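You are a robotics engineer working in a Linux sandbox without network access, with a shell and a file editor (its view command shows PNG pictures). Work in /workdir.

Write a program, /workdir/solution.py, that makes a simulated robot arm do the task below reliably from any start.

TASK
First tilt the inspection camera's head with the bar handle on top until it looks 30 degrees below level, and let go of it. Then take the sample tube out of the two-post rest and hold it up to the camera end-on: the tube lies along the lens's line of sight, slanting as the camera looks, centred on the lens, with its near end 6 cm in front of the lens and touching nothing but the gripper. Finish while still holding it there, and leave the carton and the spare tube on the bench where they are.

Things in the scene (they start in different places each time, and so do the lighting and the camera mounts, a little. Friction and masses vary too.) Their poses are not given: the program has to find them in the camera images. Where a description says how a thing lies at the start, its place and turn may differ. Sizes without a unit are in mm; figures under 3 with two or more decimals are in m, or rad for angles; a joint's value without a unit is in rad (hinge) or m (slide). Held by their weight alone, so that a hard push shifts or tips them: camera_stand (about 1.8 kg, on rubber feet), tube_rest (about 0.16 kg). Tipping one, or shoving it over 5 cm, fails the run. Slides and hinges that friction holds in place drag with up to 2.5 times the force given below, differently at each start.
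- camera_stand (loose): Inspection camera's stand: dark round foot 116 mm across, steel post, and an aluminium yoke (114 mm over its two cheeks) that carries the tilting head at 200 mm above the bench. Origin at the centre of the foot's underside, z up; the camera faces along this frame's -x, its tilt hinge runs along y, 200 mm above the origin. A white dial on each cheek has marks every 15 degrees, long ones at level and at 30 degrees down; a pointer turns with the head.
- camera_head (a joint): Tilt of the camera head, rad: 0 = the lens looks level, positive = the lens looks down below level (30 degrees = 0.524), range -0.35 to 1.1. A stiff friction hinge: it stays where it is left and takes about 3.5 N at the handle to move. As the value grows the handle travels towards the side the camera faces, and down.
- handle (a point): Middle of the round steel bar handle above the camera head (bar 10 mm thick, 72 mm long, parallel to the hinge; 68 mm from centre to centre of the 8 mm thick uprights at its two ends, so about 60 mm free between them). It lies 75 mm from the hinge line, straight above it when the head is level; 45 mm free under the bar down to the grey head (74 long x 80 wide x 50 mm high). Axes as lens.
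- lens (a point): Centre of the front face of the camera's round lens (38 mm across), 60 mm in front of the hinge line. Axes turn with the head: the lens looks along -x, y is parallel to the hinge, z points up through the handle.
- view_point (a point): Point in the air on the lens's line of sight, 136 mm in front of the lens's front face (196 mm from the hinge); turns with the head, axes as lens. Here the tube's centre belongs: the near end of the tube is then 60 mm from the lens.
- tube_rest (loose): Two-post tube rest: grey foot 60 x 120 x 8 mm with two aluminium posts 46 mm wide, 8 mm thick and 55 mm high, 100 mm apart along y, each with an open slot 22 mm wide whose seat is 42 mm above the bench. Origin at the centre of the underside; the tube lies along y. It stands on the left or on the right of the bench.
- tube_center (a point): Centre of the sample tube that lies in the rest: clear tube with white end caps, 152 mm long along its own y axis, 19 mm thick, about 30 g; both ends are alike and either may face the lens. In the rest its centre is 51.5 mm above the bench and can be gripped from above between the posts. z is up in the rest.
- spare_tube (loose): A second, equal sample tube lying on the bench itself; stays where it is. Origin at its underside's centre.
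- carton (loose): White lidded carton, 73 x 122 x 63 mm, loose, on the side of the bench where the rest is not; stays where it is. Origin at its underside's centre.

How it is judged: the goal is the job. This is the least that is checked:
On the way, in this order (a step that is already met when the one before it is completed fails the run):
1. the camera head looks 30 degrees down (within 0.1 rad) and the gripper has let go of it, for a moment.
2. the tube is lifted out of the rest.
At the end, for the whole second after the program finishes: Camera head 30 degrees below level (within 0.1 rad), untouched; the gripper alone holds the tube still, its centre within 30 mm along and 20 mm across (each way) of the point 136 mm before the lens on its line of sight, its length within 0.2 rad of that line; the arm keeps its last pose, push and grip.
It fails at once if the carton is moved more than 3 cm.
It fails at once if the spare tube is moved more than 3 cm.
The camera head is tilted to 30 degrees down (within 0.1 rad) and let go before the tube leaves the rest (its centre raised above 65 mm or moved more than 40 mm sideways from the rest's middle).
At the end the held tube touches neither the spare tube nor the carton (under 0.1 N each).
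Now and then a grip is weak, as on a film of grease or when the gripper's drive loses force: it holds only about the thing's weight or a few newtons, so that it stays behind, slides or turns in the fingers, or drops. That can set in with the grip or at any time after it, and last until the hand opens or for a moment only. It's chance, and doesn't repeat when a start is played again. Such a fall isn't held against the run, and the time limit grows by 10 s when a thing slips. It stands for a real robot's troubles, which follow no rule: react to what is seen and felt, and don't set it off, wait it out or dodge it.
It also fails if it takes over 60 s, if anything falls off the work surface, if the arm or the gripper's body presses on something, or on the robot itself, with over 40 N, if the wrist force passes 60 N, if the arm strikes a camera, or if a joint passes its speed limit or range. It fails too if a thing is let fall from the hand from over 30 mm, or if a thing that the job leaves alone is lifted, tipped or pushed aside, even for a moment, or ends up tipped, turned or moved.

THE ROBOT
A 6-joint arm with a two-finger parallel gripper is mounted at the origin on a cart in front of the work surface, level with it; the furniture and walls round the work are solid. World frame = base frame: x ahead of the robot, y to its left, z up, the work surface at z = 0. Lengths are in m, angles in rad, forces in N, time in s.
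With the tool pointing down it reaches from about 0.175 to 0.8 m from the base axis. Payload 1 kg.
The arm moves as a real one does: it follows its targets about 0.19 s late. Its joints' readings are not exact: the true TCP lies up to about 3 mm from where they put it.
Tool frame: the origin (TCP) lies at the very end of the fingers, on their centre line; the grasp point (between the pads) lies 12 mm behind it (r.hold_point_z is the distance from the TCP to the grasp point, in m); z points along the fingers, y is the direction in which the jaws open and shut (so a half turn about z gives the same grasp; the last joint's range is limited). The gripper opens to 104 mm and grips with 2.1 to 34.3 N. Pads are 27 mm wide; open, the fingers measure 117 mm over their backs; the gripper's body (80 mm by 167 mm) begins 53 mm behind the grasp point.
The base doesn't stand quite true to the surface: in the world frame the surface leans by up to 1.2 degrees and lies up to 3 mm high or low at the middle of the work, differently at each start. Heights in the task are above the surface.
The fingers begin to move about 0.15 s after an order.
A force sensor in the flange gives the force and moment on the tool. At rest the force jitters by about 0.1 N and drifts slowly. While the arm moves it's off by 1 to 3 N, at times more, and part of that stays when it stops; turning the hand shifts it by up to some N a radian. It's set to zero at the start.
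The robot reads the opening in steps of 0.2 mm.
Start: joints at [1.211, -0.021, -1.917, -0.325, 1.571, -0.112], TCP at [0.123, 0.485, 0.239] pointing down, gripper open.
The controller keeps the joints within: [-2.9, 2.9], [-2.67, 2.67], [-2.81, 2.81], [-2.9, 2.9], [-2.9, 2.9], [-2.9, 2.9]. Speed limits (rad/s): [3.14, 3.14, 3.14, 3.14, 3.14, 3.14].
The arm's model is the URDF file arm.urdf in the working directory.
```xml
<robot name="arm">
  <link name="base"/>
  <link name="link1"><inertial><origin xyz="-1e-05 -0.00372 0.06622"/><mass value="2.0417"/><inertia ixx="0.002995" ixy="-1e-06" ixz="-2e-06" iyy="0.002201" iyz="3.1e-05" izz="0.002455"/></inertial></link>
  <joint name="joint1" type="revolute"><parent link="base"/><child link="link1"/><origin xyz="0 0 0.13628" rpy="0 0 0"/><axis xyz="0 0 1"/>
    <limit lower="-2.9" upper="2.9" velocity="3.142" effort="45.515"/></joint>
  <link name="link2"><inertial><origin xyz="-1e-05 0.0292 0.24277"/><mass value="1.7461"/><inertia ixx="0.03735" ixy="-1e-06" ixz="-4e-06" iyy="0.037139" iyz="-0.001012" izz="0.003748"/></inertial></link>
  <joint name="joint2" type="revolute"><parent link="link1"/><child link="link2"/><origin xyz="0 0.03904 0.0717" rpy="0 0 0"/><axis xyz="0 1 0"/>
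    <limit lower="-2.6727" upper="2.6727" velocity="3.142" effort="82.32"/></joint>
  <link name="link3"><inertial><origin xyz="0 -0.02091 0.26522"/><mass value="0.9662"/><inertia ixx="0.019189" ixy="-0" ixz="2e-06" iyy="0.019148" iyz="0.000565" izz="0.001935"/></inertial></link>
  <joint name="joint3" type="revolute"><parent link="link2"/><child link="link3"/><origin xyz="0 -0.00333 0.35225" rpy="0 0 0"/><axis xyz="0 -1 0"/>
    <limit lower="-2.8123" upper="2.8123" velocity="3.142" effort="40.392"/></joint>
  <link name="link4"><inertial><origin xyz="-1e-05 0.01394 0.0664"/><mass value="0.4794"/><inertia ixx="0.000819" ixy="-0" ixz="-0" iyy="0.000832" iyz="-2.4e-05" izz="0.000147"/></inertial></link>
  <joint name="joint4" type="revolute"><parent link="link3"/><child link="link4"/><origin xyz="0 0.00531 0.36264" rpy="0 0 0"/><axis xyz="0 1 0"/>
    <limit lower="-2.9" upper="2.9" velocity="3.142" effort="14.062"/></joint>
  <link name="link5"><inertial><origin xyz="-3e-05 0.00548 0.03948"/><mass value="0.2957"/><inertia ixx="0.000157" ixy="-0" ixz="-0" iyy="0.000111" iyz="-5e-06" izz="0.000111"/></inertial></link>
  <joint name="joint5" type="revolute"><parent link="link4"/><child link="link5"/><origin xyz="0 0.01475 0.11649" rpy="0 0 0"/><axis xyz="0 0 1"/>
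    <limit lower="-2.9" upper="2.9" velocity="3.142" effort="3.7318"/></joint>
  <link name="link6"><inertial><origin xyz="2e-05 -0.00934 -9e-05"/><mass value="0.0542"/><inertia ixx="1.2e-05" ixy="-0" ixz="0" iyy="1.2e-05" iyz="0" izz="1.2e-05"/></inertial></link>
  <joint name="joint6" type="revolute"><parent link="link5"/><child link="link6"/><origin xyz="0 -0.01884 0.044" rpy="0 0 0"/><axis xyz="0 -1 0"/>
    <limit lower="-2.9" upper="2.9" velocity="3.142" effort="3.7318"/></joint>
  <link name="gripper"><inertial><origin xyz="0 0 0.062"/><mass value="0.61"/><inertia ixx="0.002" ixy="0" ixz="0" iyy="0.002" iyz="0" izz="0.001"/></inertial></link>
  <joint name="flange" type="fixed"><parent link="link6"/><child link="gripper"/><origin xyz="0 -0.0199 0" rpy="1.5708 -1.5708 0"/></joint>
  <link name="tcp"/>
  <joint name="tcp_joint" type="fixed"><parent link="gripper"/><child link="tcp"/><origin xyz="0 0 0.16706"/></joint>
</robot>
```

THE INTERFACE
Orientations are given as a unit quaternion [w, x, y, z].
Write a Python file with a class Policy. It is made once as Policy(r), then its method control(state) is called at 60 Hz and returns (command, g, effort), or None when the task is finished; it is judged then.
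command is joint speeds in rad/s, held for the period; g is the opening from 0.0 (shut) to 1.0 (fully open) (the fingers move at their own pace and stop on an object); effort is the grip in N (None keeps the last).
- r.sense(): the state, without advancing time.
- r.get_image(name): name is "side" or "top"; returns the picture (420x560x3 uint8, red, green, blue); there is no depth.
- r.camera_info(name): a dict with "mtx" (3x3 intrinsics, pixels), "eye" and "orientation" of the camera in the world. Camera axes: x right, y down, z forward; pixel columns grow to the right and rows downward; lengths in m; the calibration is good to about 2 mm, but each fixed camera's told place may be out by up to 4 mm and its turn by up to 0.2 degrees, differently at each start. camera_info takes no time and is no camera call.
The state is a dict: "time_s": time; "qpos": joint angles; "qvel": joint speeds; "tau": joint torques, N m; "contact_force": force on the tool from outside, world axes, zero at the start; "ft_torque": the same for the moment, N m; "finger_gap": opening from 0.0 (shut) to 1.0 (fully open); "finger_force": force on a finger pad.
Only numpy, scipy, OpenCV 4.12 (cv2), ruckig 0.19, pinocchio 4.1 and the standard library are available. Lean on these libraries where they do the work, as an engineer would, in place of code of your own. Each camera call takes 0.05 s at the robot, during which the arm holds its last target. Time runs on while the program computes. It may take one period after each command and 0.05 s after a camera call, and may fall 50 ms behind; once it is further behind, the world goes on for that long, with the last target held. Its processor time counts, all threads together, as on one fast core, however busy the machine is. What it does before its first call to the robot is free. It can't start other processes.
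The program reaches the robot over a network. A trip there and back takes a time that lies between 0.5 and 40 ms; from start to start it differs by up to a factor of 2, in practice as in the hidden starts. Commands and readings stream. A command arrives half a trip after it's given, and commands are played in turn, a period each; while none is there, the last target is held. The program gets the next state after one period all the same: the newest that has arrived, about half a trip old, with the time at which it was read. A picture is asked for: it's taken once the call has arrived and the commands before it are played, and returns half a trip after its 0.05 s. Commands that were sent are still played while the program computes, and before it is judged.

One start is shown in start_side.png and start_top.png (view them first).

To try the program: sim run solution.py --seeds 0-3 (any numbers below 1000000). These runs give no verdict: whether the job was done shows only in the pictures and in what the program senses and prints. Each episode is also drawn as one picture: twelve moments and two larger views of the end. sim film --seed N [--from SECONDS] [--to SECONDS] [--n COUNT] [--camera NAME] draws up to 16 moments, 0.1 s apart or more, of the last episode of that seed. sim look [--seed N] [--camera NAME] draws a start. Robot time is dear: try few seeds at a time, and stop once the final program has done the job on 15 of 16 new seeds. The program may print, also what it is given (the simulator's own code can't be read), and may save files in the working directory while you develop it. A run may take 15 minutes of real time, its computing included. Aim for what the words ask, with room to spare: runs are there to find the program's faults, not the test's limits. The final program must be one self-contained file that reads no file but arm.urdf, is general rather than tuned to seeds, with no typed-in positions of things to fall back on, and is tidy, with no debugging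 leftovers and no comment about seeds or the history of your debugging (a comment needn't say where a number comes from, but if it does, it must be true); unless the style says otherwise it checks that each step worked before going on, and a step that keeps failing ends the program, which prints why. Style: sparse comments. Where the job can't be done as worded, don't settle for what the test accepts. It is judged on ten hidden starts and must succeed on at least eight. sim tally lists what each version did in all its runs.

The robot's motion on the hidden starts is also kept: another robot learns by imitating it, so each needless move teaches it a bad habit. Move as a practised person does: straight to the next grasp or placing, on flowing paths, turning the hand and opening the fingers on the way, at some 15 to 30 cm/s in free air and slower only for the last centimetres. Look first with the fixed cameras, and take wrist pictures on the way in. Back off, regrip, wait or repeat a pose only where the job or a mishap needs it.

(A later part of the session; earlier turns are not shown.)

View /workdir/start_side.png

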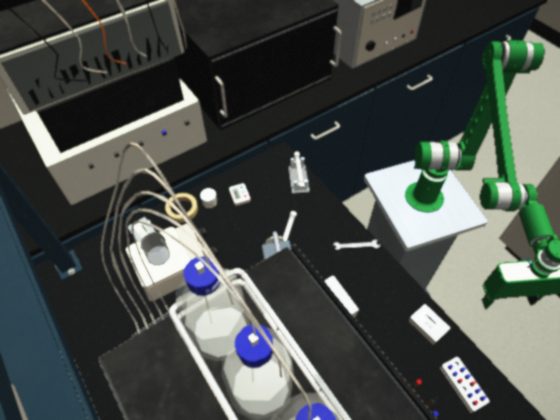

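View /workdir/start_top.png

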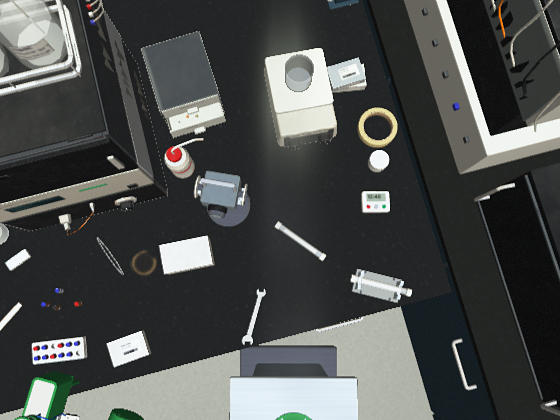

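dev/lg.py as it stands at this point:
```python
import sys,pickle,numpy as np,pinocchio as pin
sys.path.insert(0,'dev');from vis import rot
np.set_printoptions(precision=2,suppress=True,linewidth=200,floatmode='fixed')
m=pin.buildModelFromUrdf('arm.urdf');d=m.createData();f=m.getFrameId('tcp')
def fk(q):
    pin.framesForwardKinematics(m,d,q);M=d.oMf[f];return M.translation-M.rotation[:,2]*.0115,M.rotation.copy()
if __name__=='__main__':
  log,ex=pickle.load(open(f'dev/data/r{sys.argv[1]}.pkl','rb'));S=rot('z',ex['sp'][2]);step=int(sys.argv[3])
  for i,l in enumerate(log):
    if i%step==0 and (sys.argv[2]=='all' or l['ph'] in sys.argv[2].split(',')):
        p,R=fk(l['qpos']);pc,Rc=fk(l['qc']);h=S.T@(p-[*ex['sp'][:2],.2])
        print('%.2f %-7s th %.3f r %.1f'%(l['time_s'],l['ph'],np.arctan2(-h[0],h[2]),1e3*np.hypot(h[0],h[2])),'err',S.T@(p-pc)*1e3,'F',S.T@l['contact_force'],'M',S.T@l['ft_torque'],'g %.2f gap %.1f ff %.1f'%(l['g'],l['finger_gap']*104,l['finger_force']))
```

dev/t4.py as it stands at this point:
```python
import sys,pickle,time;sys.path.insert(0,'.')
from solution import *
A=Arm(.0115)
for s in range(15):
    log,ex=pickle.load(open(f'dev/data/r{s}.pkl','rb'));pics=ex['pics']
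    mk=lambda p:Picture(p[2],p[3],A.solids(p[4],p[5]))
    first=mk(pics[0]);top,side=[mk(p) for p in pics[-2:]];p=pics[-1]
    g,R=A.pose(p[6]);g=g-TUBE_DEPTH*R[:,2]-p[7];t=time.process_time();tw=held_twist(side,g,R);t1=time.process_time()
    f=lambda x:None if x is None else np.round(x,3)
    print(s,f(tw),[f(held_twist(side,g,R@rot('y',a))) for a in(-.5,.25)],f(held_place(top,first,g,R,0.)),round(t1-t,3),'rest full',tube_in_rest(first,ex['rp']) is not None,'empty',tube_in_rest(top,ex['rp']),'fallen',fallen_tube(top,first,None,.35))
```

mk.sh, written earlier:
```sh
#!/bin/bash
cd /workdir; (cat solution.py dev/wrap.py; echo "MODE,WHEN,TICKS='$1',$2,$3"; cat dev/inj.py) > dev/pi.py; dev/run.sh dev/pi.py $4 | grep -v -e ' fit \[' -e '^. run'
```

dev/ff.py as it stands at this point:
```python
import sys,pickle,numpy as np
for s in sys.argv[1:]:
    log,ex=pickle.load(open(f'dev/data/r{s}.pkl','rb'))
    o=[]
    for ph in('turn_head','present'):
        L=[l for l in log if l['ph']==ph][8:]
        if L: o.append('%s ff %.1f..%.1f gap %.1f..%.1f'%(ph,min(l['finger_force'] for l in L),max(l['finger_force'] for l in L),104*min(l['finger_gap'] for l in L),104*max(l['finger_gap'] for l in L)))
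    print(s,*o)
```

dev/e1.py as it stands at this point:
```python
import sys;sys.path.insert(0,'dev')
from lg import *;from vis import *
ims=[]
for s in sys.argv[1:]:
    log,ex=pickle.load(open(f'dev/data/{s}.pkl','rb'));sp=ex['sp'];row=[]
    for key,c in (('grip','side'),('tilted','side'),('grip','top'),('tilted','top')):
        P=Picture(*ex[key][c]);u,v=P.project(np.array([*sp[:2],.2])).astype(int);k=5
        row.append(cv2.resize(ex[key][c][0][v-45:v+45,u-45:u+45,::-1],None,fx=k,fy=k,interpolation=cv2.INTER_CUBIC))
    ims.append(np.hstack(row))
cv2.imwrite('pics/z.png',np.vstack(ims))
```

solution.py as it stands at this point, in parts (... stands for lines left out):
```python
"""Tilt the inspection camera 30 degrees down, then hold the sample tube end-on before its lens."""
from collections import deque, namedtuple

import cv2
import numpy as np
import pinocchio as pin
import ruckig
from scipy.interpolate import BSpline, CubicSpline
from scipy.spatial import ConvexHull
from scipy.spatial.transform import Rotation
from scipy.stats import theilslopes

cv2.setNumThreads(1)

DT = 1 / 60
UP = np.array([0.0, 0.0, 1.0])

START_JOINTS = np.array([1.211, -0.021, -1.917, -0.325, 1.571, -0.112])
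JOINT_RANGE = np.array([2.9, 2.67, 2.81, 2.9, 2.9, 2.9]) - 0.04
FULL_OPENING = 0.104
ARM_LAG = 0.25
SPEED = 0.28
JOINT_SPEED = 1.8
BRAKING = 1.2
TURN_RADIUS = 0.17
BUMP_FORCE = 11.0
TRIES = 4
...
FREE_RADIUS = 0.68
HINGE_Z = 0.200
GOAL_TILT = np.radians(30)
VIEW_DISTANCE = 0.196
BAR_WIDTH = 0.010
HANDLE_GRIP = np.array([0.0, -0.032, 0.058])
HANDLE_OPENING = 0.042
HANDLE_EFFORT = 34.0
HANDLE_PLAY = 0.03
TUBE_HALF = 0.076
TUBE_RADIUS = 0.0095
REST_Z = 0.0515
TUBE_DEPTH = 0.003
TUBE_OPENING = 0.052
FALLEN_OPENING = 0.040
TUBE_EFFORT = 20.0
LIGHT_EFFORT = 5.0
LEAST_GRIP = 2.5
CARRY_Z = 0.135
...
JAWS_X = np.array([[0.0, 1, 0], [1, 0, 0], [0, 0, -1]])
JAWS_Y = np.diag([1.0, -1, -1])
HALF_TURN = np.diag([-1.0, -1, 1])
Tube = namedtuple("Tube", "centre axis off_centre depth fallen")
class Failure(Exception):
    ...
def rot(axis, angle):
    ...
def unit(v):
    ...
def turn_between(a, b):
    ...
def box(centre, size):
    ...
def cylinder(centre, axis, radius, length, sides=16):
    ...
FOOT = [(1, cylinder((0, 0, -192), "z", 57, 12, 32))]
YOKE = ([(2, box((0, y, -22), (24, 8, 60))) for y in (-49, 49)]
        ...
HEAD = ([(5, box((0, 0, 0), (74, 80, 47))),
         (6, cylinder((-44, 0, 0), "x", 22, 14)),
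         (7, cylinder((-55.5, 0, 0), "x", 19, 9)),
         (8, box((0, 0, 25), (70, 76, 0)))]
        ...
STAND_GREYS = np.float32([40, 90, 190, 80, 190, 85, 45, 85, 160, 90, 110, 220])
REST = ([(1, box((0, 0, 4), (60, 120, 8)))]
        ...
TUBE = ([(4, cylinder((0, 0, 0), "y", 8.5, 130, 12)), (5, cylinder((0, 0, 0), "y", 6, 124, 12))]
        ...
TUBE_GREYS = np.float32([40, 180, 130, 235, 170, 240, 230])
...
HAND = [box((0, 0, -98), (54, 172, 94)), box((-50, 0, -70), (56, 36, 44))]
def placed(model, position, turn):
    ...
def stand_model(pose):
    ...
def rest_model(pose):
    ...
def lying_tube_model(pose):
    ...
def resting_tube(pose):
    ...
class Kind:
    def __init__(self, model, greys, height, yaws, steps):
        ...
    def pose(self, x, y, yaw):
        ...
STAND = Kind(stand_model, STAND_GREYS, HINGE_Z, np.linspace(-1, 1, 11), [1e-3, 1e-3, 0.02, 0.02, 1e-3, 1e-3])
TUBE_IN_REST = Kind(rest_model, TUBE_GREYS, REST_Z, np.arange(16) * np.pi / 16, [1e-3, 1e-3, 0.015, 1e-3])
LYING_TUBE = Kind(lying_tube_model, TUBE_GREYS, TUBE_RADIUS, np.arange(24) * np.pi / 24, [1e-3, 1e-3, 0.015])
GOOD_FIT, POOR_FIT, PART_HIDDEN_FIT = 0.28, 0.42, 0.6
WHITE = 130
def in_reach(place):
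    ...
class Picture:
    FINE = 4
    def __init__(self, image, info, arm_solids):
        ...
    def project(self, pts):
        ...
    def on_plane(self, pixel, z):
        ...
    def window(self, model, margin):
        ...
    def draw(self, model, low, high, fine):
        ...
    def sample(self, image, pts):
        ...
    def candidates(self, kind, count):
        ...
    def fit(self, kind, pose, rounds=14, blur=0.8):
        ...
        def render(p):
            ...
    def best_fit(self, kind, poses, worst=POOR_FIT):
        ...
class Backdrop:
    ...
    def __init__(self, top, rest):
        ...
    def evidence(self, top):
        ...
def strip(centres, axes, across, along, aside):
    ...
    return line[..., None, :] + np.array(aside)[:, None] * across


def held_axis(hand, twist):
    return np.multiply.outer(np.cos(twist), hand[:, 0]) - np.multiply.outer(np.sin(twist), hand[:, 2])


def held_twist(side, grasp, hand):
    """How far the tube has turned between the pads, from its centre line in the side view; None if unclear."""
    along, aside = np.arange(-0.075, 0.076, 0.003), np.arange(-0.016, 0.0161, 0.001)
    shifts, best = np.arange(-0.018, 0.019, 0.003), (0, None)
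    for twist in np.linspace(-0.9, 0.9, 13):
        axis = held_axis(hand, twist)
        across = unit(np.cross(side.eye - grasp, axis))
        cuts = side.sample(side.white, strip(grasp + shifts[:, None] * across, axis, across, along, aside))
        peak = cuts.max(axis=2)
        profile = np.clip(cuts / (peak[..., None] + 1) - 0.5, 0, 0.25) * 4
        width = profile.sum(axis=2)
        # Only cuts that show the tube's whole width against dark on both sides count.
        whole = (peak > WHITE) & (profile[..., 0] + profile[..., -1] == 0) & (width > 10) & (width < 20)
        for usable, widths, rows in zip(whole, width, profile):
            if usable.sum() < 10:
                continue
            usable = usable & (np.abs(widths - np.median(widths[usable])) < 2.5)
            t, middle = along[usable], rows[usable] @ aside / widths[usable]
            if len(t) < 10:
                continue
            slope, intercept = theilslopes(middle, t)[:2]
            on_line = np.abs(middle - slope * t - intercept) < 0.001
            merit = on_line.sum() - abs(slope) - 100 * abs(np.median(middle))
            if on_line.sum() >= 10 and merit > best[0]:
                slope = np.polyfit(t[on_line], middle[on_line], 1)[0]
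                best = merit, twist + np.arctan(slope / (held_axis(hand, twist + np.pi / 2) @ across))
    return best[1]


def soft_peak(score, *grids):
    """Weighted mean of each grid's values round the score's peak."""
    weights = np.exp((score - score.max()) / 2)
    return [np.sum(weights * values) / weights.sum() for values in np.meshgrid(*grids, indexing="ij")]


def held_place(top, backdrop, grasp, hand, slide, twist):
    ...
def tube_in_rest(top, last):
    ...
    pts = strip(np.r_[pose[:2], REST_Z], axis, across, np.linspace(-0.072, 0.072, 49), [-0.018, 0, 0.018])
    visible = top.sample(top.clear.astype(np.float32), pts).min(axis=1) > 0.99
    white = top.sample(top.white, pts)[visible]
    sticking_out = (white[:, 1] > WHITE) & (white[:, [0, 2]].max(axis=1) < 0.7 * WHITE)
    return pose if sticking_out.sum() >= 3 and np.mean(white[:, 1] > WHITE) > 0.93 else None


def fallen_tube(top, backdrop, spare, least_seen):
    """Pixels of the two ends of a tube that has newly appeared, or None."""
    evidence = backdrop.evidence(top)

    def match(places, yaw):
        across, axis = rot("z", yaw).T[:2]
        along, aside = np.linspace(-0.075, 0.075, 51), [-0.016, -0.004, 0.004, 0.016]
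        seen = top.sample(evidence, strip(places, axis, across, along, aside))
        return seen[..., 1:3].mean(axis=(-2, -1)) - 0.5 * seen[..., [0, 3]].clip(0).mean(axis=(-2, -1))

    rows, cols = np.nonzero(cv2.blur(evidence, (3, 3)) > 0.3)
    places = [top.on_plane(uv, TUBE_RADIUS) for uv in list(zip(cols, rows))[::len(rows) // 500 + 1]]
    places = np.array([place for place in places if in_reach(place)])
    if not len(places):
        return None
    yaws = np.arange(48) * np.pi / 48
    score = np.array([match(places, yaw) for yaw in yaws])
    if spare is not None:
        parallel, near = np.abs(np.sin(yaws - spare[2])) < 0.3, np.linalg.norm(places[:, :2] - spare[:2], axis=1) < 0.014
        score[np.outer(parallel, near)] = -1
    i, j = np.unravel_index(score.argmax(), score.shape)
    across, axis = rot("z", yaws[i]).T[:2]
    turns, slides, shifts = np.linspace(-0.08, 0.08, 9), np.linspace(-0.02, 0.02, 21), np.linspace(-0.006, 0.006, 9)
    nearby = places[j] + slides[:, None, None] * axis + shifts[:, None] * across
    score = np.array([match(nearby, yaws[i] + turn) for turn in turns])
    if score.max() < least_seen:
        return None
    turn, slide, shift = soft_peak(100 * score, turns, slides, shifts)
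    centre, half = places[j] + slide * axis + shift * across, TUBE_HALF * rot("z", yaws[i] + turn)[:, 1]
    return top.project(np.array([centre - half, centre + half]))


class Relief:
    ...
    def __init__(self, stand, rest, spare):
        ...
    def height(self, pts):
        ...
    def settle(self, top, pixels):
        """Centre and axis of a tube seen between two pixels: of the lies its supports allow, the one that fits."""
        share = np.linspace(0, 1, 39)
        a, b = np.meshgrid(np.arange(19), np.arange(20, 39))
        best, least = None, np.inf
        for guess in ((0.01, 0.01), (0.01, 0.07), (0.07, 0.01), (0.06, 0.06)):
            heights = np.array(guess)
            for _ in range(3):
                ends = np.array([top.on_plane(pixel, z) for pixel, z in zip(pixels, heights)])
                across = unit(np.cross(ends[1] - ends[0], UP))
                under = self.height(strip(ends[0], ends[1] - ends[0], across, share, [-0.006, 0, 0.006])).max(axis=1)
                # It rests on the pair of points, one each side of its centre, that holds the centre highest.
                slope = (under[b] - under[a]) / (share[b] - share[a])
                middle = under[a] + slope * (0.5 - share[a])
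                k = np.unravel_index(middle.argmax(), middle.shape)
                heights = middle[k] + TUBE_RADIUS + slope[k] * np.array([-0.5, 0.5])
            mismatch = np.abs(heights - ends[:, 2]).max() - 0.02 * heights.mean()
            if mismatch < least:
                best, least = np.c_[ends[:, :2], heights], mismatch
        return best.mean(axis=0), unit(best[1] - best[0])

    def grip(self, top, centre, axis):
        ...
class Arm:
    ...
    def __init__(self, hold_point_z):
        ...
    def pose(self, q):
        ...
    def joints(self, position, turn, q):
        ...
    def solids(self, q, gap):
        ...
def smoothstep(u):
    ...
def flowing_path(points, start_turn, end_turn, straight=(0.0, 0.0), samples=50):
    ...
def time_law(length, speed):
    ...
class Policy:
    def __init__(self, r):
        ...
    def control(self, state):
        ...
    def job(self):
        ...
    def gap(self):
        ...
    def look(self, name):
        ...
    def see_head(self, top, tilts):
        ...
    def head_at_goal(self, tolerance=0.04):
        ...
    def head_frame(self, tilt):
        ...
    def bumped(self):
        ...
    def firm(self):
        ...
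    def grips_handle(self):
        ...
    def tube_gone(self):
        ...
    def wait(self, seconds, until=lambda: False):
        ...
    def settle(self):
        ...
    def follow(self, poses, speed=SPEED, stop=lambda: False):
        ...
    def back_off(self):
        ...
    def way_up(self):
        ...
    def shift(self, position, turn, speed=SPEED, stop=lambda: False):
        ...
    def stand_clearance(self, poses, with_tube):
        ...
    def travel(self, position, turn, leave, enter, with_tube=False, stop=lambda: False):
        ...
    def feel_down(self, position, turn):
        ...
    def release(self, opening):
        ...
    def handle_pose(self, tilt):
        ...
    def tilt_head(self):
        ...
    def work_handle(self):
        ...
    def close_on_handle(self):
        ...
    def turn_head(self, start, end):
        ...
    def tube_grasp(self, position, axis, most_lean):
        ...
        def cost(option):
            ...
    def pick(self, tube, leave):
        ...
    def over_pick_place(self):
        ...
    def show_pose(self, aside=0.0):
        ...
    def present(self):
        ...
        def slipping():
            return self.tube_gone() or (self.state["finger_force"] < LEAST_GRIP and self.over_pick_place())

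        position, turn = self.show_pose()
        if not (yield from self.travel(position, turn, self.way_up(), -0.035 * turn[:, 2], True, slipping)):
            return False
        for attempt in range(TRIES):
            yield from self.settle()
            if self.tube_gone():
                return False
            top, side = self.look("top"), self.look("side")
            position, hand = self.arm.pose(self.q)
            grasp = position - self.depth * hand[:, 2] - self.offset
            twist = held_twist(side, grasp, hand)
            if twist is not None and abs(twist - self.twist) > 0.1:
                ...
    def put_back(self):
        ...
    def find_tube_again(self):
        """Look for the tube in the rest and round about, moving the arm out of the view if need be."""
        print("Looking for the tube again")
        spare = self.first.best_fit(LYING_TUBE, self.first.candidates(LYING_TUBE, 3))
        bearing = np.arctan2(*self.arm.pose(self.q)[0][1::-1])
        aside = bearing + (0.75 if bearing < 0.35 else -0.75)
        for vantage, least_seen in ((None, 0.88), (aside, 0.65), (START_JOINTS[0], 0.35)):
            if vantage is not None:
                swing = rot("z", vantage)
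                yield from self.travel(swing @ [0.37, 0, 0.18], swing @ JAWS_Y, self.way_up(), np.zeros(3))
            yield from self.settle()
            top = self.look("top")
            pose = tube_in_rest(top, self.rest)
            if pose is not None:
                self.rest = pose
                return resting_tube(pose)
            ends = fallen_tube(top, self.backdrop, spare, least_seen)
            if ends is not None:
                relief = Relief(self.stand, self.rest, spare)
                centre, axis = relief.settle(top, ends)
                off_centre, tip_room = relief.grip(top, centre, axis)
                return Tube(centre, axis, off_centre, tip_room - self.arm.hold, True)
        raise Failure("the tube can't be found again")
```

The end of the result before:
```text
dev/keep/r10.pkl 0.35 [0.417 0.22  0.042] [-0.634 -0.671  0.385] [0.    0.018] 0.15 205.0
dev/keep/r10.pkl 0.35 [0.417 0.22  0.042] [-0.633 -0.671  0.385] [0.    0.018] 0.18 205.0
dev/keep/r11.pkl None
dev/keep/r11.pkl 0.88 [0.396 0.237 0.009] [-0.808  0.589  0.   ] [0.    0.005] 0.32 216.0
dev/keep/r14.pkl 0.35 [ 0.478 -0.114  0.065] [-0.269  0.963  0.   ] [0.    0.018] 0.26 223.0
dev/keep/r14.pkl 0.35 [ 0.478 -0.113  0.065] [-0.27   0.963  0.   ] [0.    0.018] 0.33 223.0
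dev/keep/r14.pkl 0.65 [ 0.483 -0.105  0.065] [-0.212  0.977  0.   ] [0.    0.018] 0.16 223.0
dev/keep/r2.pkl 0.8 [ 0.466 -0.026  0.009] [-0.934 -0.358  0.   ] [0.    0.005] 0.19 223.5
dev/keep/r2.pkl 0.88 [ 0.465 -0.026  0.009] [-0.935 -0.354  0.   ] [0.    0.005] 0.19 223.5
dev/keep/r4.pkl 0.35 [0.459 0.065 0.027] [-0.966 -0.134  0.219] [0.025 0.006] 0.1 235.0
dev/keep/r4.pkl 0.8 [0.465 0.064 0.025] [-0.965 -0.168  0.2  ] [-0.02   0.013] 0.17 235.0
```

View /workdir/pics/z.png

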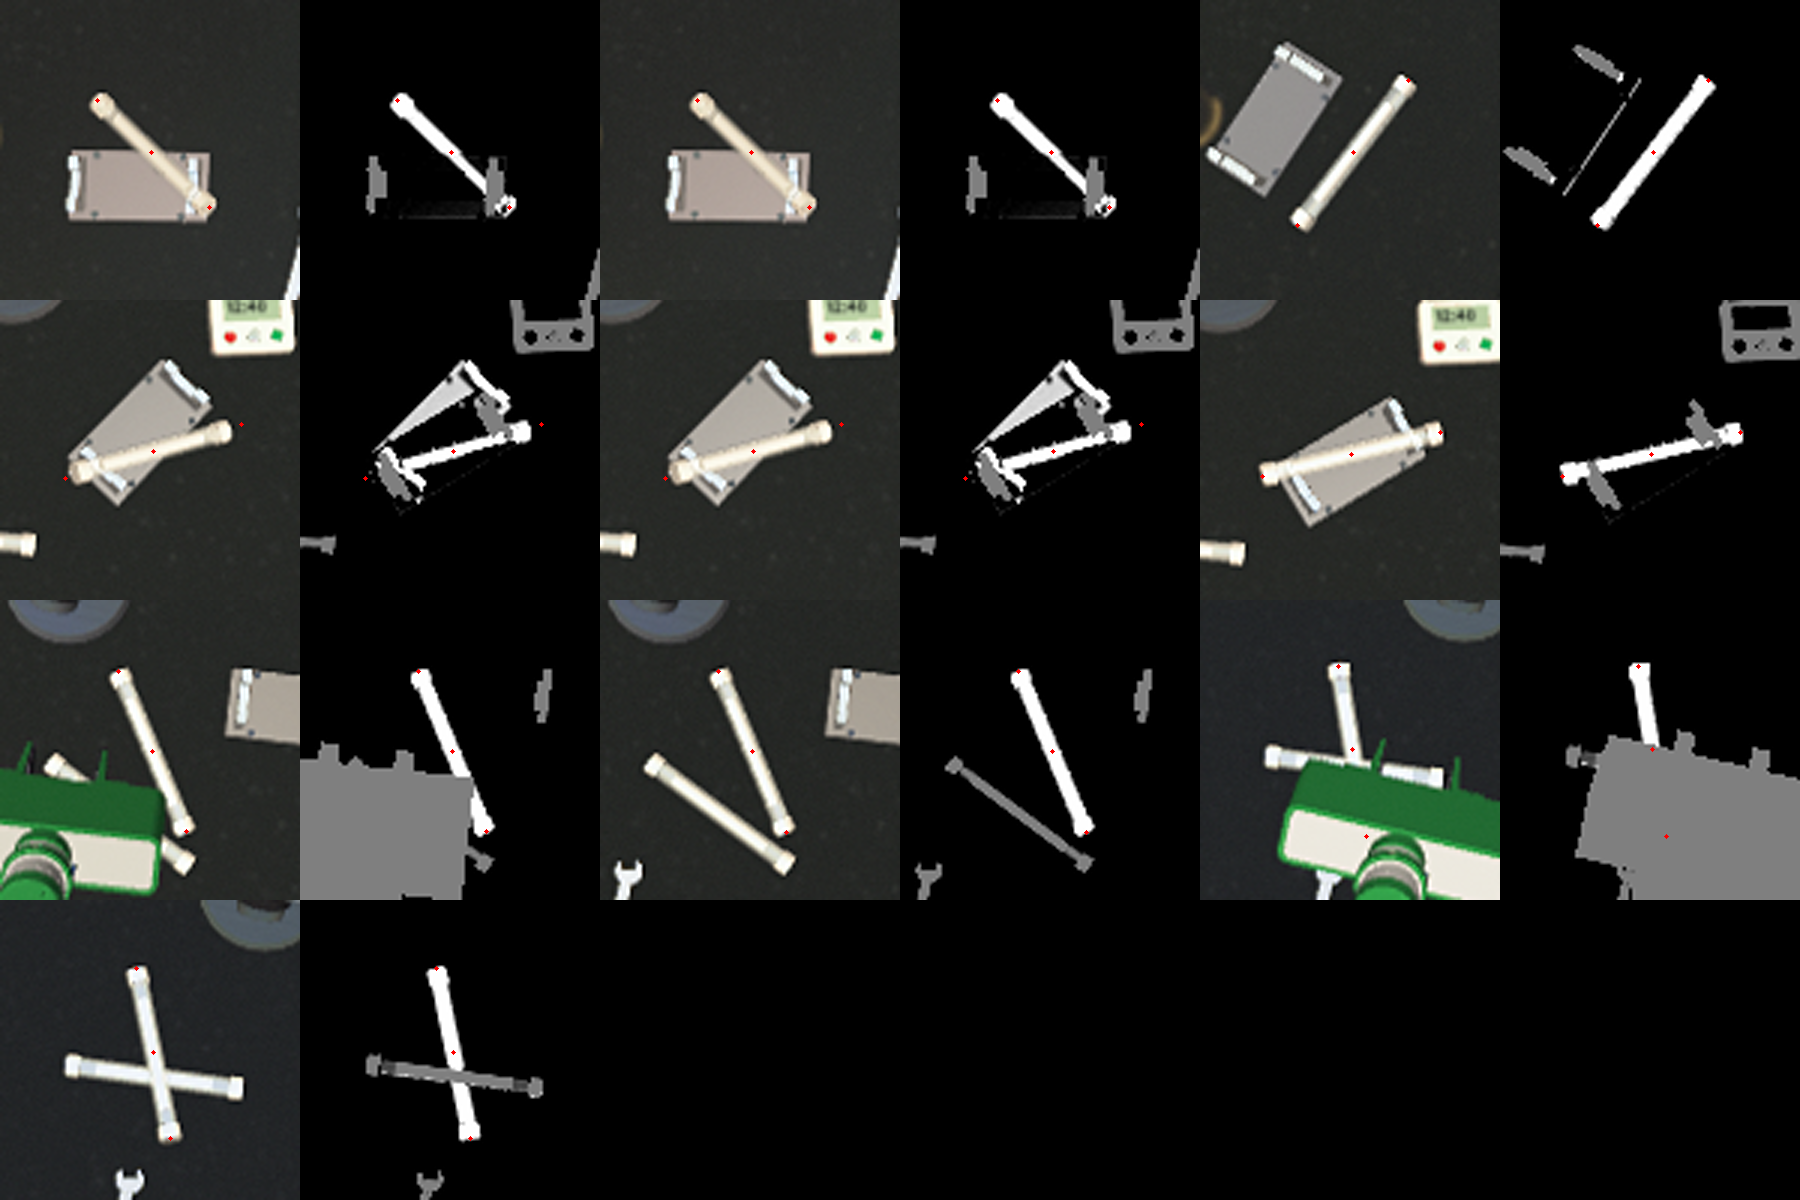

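```bash
cd /workdir; python3 - <<'E'
s=open('solution.py').read()
def rep(a,b):
    global s
    assert s.count(a)==1,(a,s.count(a)); s=s.replace(a,b)
rep("def fallen_tube(top, backdrop, spare, least_seen):","def fallen_tube(top, backdrop, spare):")
rep("that has newly appeared, or None","that has newly appeared with both ends in view, or None")
rep('''    if score.max() < least_seen:
        return None
''','')
rep('''    return top.project(np.array([centre - half, centre + half]))''','''    ends_in_view = top.sample(top.clear.astype(np.float32), centre + np.outer([-1.1, -0.9, 0.9, 1.1], half)).min() > 0.9
    return top.project(np.array([centre - half, centre + half])) if ends_in_view and score.max() > 0.35 else None''')
rep("for vantage, least_seen in ((None, 0.88), (aside, 0.65), (START_JOINTS[0], 0.35)):","for vantage in (None, aside, START_JOINTS[0]):")
rep("spare, least_seen)","spare)")
open('solution.py','w').write(s)
E
dev/mk.sh tube 0.6 12 10,14,7,13 | grep -v -e close_on -e turn_head -e drawn; dev/mk.sh tube 0.4 12 9,12| grep -v -e close_on -e turn_head -e drawn;  dev/mk.sh tube 1.3 12 2,15| grep -v -e close_on -e turn_head -e drawn
```

```text
seed 10: ran (15.22 s, 0.22 s of it while the program computed)
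  peaks (forces smoothed over 0.04 s; joint_speed as a share of its limit): {'wrist_N': 11.4, 'joint_speed': 0.37}
  printed:
      6.06-8.91 pick -> True gap 18.7 ff 19.6
      8.91-9.32 present -> False gap 18.7 ff 20.0
    The tube is not held properly; putting it down to grip it anew
      9.32-10.18 put_back -> True gap 18.9 ff 4.9
      10.39-10.97 pick -> True gap 18.7 ff 19.6
        held_twist 0.0022665182764246283 0.030s
        held_place [np.float64(-0.0060762652631248075), np.float64(-0.003054290438912183)] 0.024s
      10.97-13.89 present -> True gap 18.7 ff 19.9
    Done: the tube is held before the lens
        offset [-0.1397  0.0301  0.    ] q [ 0.06  0.35 -2.53 -1.81  1.44  0.23] t 13.89
seed 14: ran (21.49 s, 0.74 s of it while the program computed)
  peaks (forces smoothed over 0.04 s; joint_speed as a share of its limit): {'wrist_N': 4.66, 'joint_speed': 0.55}
  printed:
      6.25-8.75 pick -> True gap 18.7 ff 19.1
      8.75-9.82 present -> False gap 14.7 ff 0.0
    Looking for the tube again
        tube_in_rest None 0.137s
        fallen_tube None 0.083s
        tube_in_rest None 0.137s
        fallen_tube [[363.7527 231.9459]
     [306.5771 245.9807]] 0.144s
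      10.12-12.97 find_tube_again -> Tube(centre=array([ 0.483 , -0.1051,  0.0645]), axis=array([-0.2164,  0.9763,  0.    ]), off_centre=np.float64(0.0), depth=np.float64(0.006499999999999999), fallen=True) gap 52.0 ff 0.0
      15.70-17.08 feel_down -> None gap 40.0 ff 0.0
      12.97-17.53 pick -> True gap 18.7 ff 20.0
        held_twist None 0.015s
        held_place [np.float64(-0.0068885458948997795), np.float64(-0.002228015785943224)] 0.020s
      17.53-20.15 present -> True gap 18.7 ff 20.0
    Done: the tube is held before the lens
        offset [0. 0. 0.] q [-0.29  0.39 -2.41 -1.71  1.82 -0.45] t 20.15
seed 7: ran (23.07 s, 0.86 s of it while the program computed)
  peaks (forces smoothed over 0.04 s; joint_speed as a share of its limit): {'wrist_N': 4.45, 'joint_speed': 0.51}
  printed:
      6.20-9.05 pick -> True gap 18.9 ff 20.0
      9.05-10.37 present -> False gap 0.4 ff 0.0
    Looking for the tube again
        tube_in_rest None 0.130s
        fallen_tube None 0.036s
        tube_in_rest None 0.115s
        fallen_tube [[296.9931 221.0018]
     [349.3877 249.1051]] 0.151s
      10.60-13.28 find_tube_again -> Tube(centre=array([ 0.4684, -0.112 ,  0.0164]), axis=array([-0.4963, -0.8633,  0.0913]), off_centre=np.float64(-0.020000000000000004), depth=np.float64(-0.002560292919712062), fallen=True) gap 52.0 ff 0.0
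      15.89-17.26 feel_down -> None gap 40.0 ff 0.0
      13.28-17.71 pick -> True gap 18.9 ff 19.8
        held_twist 0.11145840684169739 0.033s
        held_place [np.float64(-0.017585980639985507), np.float64(0.0035171413526428807)] 0.020s
        held_twist 0.20071598694262496 0.027s
        held_place [np.float64(-0.019217628908959273), np.float64(0.0019212663434303428)] 0.016s
      17.71-21.73 present -> True gap 18.9 ff 19.8
    Done: the tube is held before the lens
        offset [0. 0. 0.] q [ 0.16  0.28 -2.36 -1.47  1.44  0.29] t 21.73
seed 13: ran (22.72 s, 1.02 s of it while the program computed)
  peaks (forces smoothed over 0.04 s; joint_speed as a share of its limit): {'wrist_N': 10.48, 'joint_speed': 0.42}
  printed:
      6.81-9.41 pick -> True gap 24.6 ff 20.4
      9.41-10.74 present -> False gap 0.4 ff 0.0
    Looking for the tube again
        tube_in_rest None 0.090s
        fallen_tube None 0.127s
        tube_in_rest None 0.160s
        fallen_tube [[213.9694 172.9106]
     [267.0886 195.6912]] 0.212s
      10.97-13.88 find_tube_again -> Tube(centre=array([0.6074, 0.1358, 0.0175]), axis=array([-0.4151, -0.9098,  0.    ]), off_centre=np.float64(-0.020000000000000004), depth=np.float64(-0.005999999999999998), fallen=True) gap 52.0 ff 0.0
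      16.79-18.16 feel_down -> None gap 40.0 ff 0.0
      13.88-18.61 pick -> True gap 18.7 ff 19.9
        held_twist 0.03097851499508482 0.029s
        held_place [np.float64(-0.023419765963569355), np.float64(-0.0016842808582719897)] 0.016s
      18.61-21.38 present -> True gap 18.7 ff 19.9
    Done: the tube is held before the lens
        offset [-5.0896  0.7299  0.    ] q [-0.12  0.34 -2.38 -1.66  1.56  0.02] t 21.38
seed 9: ran (17.01 s, 0.23 s of it while the program computed)
  peaks (forces smoothed over 0.04 s; joint_speed as a share of its limit): {'wrist_N': 7.41, 'joint_speed': 0.47}
  printed:
      6.11-8.89 pick -> True gap 18.7 ff 19.4
      8.89-10.01 present -> False gap 0.4 ff 0.0
    Looking for the tube again
        tube_in_rest [ 0.4863 -0.2469  2.8324 -0.0038] 0.013s
      10.24-10.71 find_tube_again -> Tube(centre=array([ 0.4863, -0.2469,  0.0515]), axis=array([-0.3043, -0.9526,  0.    ]), off_centre=0.0, depth=0.003, fallen=False) gap 52.0 ff 0.0
      10.71-12.71 pick -> True gap 18.7 ff 19.4
        held_twist -0.006544557075160495 0.054s
        held_place [np.float64(0.0008759707763602435), np.float64(0.0037596206881618088)] 0.032s
      12.71-15.67 present -> True gap 18.7 ff 20.0
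    Done: the tube is held before the lens
        offset [-4.7316 -0.781   0.    ] q [-0.21  0.32 -2.54 -1.78  1.75 -0.33] t 15.67
seed 12: ran (17.73 s, 0.38 s of it while the program computed)
  peaks (forces smoothed over 0.04 s; joint_speed as a share of its limit): {'wrist_N': 5.9, 'joint_speed': 0.37}
  printed:
      6.26-9.82 pick -> True gap 18.7 ff 19.4
      9.82-10.94 present -> False gap 0.4 ff 0.0
    Looking for the tube again
        tube_in_rest [ 0.4197 -0.1949  0.6461  0.001 ] 0.074s
      11.18-11.43 find_tube_again -> Tube(centre=array([ 0.4197, -0.1949,  0.0515]), axis=array([-0.602 ,  0.7985,  0.    ]), off_centre=0.0, depth=0.003, fallen=False) gap 50.9 ff 0.0
      11.43-13.50 pick -> True gap 18.7 ff 19.5
        held_twist None 0.012s
        held_place [np.float64(-0.0009110551703385177), np.float64(-0.0022536508547779956)] 0.024s
      13.50-16.39 present -> True gap 18.7 ff 20.0
    Done: the tube is held before the lens
        offset [-0.1401  0.0279  0.    ] q [ 0.24  0.44 -2.31 -1.67  1.36  0.38] t 16.39
seed 2: ran (20.4 s, 0.68 s of it while the program computed)
  peaks (forces smoothed over 0.04 s; joint_speed as a share of its limit): {'wrist_N': 8.16, 'joint_speed': 0.56}
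  printed:
      6.04-8.62 pick -> True gap 18.9 ff 19.3
      8.62-10.62 present -> False gap 0.4 ff 0.0
    Looking for the tube again
        tube_in_rest None 0.066s
        fallen_tube [[281.2387 214.0231]
     [305.7231 266.6924]] 0.220s
      10.86-11.11 find_tube_again -> Tube(centre=array([ 0.4649, -0.0076,  0.0185]), axis=array([-0.9164, -0.3827,  0.1172]), off_centre=np.float64(0.0), depth=np.float64(0.0008895038659199744), fallen=True) gap 50.9 ff 0.0
      13.01-14.38 feel_down -> None gap 40.0 ff 0.0
      11.11-14.82 pick -> True gap 18.7 ff 19.9
        held_twist 0.1483093049513542 0.033s
        held_place [np.float64(0.004806101766592948), np.float64(-0.001757357199128104)] 0.024s
        held_twist 0.12397553141427764 0.050s
        held_place [np.float64(0.0005796418962814647), np.float64(-0.0011950897435057243)] 0.032s
        held_twist 0.12912500553141124 0.026s
        held_place [np.float64(0.00032010531347626177), np.float64(-0.0008762572187124935)] 0.016s
      14.82-19.06 present -> True gap 18.7 ff 19.9
    Done: the tube is held before the lens
        offset [-3.5498  0.8937  0.    ] q [ 0.11  0.24 -2.46 -1.49  1.44  0.33] t 19.06
seed 15: ran (23.11 s, 0.46 s of it while the program computed)
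  peaks (forces smoothed over 0.04 s; joint_speed as a share of its limit): {'wrist_N': 8.52, 'joint_speed': 0.48}
  printed:
      5.78-8.41 pick -> True gap 18.7 ff 19.3
      8.41-10.39 present -> False gap 0.4 ff 0.0
    Looking for the tube again
        tube_in_rest None 0.126s
        fallen_tube None 0.076s
        tube_in_rest None 0.117s
        fallen_tube [[179.7308 243.8005]
     [194.0971 301.4928]] 0.204s
      10.62-13.39 find_tube_again -> Tube(centre=array([0.3934, 0.271 , 0.0144]), axis=array([-0.9662, -0.2493, -0.065 ]), off_centre=np.float64(0.0), depth=np.float64(-0.0022665244732604367), fallen=True) gap 52.0 ff 0.0
      15.98-17.38 feel_down -> None gap 40.0 ff 0.0
      13.39-17.83 pick -> True gap 18.9 ff 20.0
        held_twist 0.23357552998674241 0.019s
        held_place [np.float64(0.007804948904416788), np.float64(0.0017835051731693139)] 0.020s
        held_twist None 0.018s
        held_place [np.float64(0.000657864433696057), np.float64(0.001531862135559466)] 0.020s
        held_twist None 0.015s
        held_place [np.float64(0.00030535098224862084), np.float64(0.0012734249288778765)] 0.020s
      17.83-21.77 present -> True gap 18.9 ff 19.9
    Done: the tube is held before the lens
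        offset [-0.6863  0.1956  0.    ] q [ 0.39  0.25 -2.28 -1.19  1.4   0.64] t 21.77
```

```bash
cd /workdir; cat > dev/e4.py <<'E'
import sys,pickle;sys.path.insert(0,'.')
from solution import *
A=Arm(.0115);rows=[]
for s in sys.argv[1:]:
    log,ex=pickle.load(open(f'dev/data/r{s}.pkl','rb'));row=[]
    f=[p for p in ex['pics'] if p[1]=='find_tube_again']
    for p in f[-1:]+[p for p in ex['pics'] if p[0]=='side'][:3]:
        P=Picture(p[2],p[3],[]);g,R=A.pose(p[6]);g=g-p[7]
        if p[0]=='top': g=np.array([.45,.08,0]);h=90;k=2.5
        else: h=37;k=450/74
        u,v=P.project(g).astype(int)
        im=cv2.resize(p[2][v-h:v+h,u-h:u+h,::-1],(450,450),interpolation=cv2.INTER_CUBIC)
        if p[0]=='side':
            tw=held_twist(P,g,R);cv2.putText(im,str(tw)[:5],(5,25),0,.8,(0,255,255),2)
            for t in np.linspace(-.076,.076,7):
                for w,c in((0.,(255,0,0)),(tw or 0.,(0,0,255))): cv2.circle(im,tuple(((P.project(g+t*held_axis(R,w))-[u-h,v-h]+.5)*k-.5).round().astype(int)),2,c,-1)
        row.append(im)
    rows.append(np.hstack(row+[row[0]*0]*(4-len(row))))
cv2.imwrite('pics/z.png',np.vstack(rows))
E
python3 dev/e4.py 7 2 15; python3 dev/lg.py 10 present,put_back 3 | head -28 | cut -c1-14,60-
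```

View /workdir/pics/z.png

```text
8.93 present t.25 -0.51  0.45] M [ 0.00 -0.02 -0.02] g 0.00 gap 18.7 ff 20.0
8.97 present t.38 -0.79  1.10] M [-0.00  0.03 -0.03] g 0.00 gap 18.7 ff 20.0
9.03 present t.04 -0.56  1.11] M [-0.00 -0.00 -0.02] g 0.00 gap 18.7 ff 20.0
9.07 present t.05 -0.45  0.97] M [ 0.01 -0.00 -0.03] g 0.00 gap 18.7 ff 20.0
9.12 present t.07 -0.46  1.27] M [ 0.03 -0.01 -0.02] g 0.00 gap 18.9 ff 11.2
9.18 present t[-0.01 -0.64  0.20] M [ 0.02 -0.03 -0.03] g 0.00 gap 18.9 ff 2.9
9.22 present t[ 0.19 -0.69 -0.46] M [ 0.03 -0.01 -0.02] g 0.00 gap 18.9 ff 2.3
9.28 present t[ 0.18 -0.67 -1.39] M [ 0.03 -0.00 -0.03] g 0.00 gap 18.7 ff 20.0
9.32 put_back  [-0.00 -1.52 -1.73] M [ 0.02  0.04 -0.03] g 0.00 gap 18.7 ff 20.0
9.38 put_back 0.23 -0.79 -0.91] M [ 0.03  0.02 -0.03] g 0.00 gap 18.9 ff 5.0
9.43 put_back 0.18 -1.36 -0.04] M [ 0.03  0.01 -0.03] g 0.00 gap 18.9 ff 5.0
9.47 put_back 0.04 -1.23 -1.01] M [ 0.05  0.03 -0.03] g 0.00 gap 18.9 ff 5.0
9.53 put_back 0.15 -0.38 -0.57] M [ 0.03  0.01 -0.01] g 0.00 gap 18.9 ff 5.0
9.57 put_back 0.14 -0.62 -0.94] M [ 0.02  0.03 -0.02] g 0.00 gap 18.9 ff 5.0
9.62 put_back 0.97 -0.58 -0.67] M [ 0.00  0.04 -0.02] g 0.00 gap 18.9 ff 5.0
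9.68 put_back 0.15 -0.54 -0.47] M [ 0.02  0.01 -0.02] g 0.00 gap 18.9 ff 5.0
9.72 put_back 0.08 -0.63  0.40] M [ 0.01  0.01 -0.02] g 0.00 gap 20.2 ff 0.0
9.78 put_back 0.10 -1.11  0.77] M [ 0.02 -0.01 -0.02] g 0.00 gap 21.9 ff 0.0
9.82 put_back 0.75 -0.64  0.66] M [ 0.01 -0.02 -0.02] g 0.00 gap 22.5 ff 0.0
9.88 put_back 5 -0.67  0.95] M [-0.01 -0.01 -0.04] g 0.00 gap 22.7 ff 0.0
9.93 put_back 2 -0.26  0.25] M [ 0.05 -0.04 -0.03] g 0.00 gap 20.8 ff 0.6
9.97 put_back 5 -2.05  7.19] M [-0.26  0.31 -0.05] g 0.00 gap 19.0 ff 4.9
10.03 put_back37 -2.78  9.64] M [-0.36  0.45 -0.08] g 0.00 gap 19.0 ff 4.9
10.07 put_back40 -3.09 10.71] M [-0.39  0.50 -0.09] g 0.00 gap 18.9 ff 4.9
10.12 put_back13 -2.37  9.94] M [-0.35  0.42 -0.09] g 0.00 gap 18.9 ff 4.9
10.97 present 0.26 -0.29  0.50] M [-0.03  0.02 -0.01] g 0.00 gap 18.7 ff 19.6
11.03 present 0.31 -0.02  0.46] M [ 0.01 -0.00 -0.01] g 0.00 gap 18.7 ff 19.9
11.07 present 0.13 -0.40  0.74] M [ 0.01 -0.01 -0.01] g 0.00 gap 18.7 ff 19.9
Exception ignored on flushing sys.stdout:
BrokenPipeError: [Errno 32] Broken pipe
```

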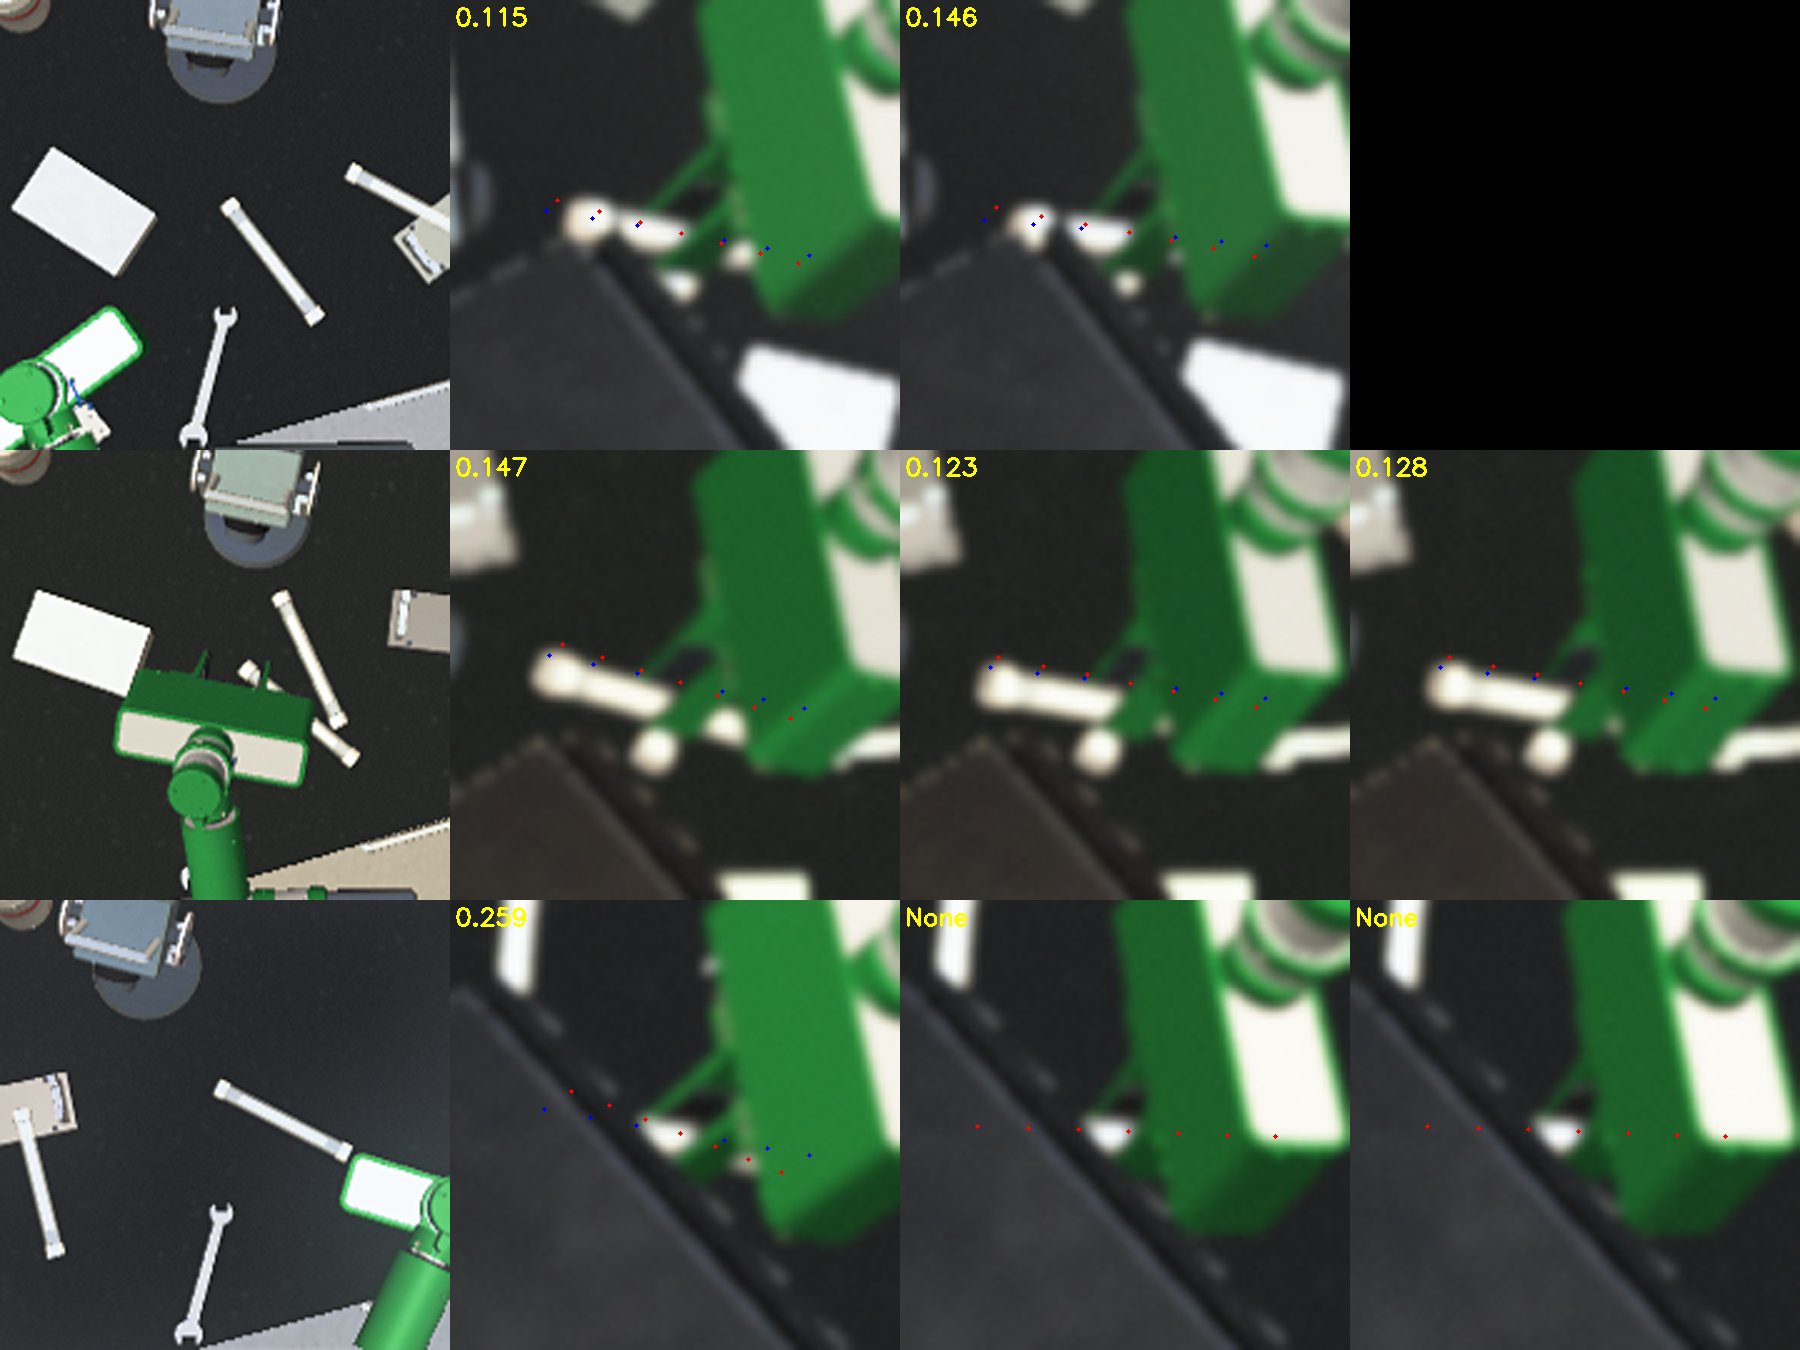

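```bash
cd /workdir; python3 - <<'E'
s=open('solution.py').read()
def rep(a,b):
    global s
    assert s.count(a)==1,(a,s.count(a)); s=s.replace(a,b)
def cut(a,b,new):
    global s
    i=s.index(a);j=s.index(b,i) if b else len(s);s=s[:i]+new+s[j:]
cut("def held_twist","def soft_peak",'''def held_twist(side, grasp, hand):
    """How far the tube has turned between the pads, from its centre line in the side view; None if unclear."""
    along, aside = np.arange(-0.075, 0.0751, 0.002), np.arange(-0.018, 0.0181, 0.001)
    shifts, run = np.arange(-0.018, 0.019, 0.003), 15
    readings = []
    for twist in np.linspace(-0.9, 0.9, 13):
        axis = held_axis(hand, twist)
        across = unit(np.cross(side.eye - grasp, axis))
        cuts = side.sample(side.white, strip(grasp + shifts[:, None] * across, axis, across, along, aside))
        profile = np.maximum(cuts - 0.6 * WHITE, 0)
        light = profile.sum(axis=2) + 1e-6
        whole = (cuts.max(axis=2) > WHITE) & (profile[..., 0] + profile[..., -1] == 0)
        light, whole, middle = (sliding_window_view(a, run, axis=1) for a in (light, whole, profile @ aside / light))
        # Only an evenly lit, straight stretch counts: a tube that is partly hidden would seem to slant.
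        t = along[:run] - along[:run].mean()
        slope = middle @ t / (t @ t)
        bend = np.std(middle - slope[..., None] * t, axis=2)
        good = whole.all(axis=2) & (np.ptp(light, axis=2) < 0.08 * light.mean(axis=2)) & (bend < 0.00025)
        lever = held_axis(hand, twist + np.pi / 2) @ across
        turns = np.arctan(slope[good] / lever)
        readings += list(twist + turns[np.abs(turns) < 0.15])
    if len(readings) < 4 or np.ptp(np.percentile(readings, [10, 90])) > 0.1:
        return None
    return np.median(readings)


''')
rep("from scipy.stats import theilslopes\n","")
rep("from scipy.interpolate","from numpy.lib.stride_tricks import sliding_window_view\nfrom scipy.interpolate")
rep("share, [-0.006, 0, 0.006]","share, [-0.003, 0, 0.003]")
rep("share = np.linspace(0, 1, 39)","share = np.linspace(0.03, 0.97, 39)")
rep("abs(twist - self.twist) > 0.1:","abs(twist - self.twist) > 0.11:")
open('solution.py','w').write(s)
E
cat > dev/t4.py <<'E'
import sys,pickle,time;sys.path.insert(0,'.')
from solution import *
A=Arm(.0115)
f=lambda x:None if x is None else round(float(x),3)
for s in sys.argv[1:]:
    log,ex=pickle.load(open(f'dev/data/r{s}.pkl','rb'))
    for p in [p for p in ex['pics'] if p[0]=='side' and p[1]=='present'][:2]:
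        side=Picture(p[2],p[3],[]);g,R=A.pose(p[6]);g=g-p[7];t=time.process_time();tw=held_twist(side,g,R);t=time.process_time()-t
        print(s,f(tw),[f(held_twist(side,g,R@rot('y',a))) for a in(-.5,.25)],round(t,3))
E
OMP_NUM_THREADS=1 python3 dev/t4.py $(seq 0 15)
```

```text
0 0.002 [0.501, -0.249] 0.036
0 0.013 [0.508, -0.242] 0.028
1 -0.009 [0.489, -0.261] 0.028
2 0.116 [0.618, -0.132] 0.028
2 None [0.623, -0.127] 0.026
3 0.016 [0.514, -0.236] 0.027
3 0.012 [None, None] 0.028
4 None [None, None] 0.033
4 None [None, None] 0.033
5 None [None, None] 0.03
6 -0.23 [0.268, -0.482] 0.028
6 0.003 [0.495, -0.255] 0.03
7 None [None, None] 0.028
7 None [None, None] 0.028
8 None [None, None] 0.028
8 None [None, None] 0.03
9 -0.003 [0.49, -0.258] 0.029
10 0.01 [0.504, -0.246] 0.028
11 0.001 [0.498, -0.252] 0.033
12 None [None, None] 0.029
13 None [None, None] 0.031
14 None [None, None] 0.028
15 None [None, None] 0.03
15 None [None, None] 0.028
```

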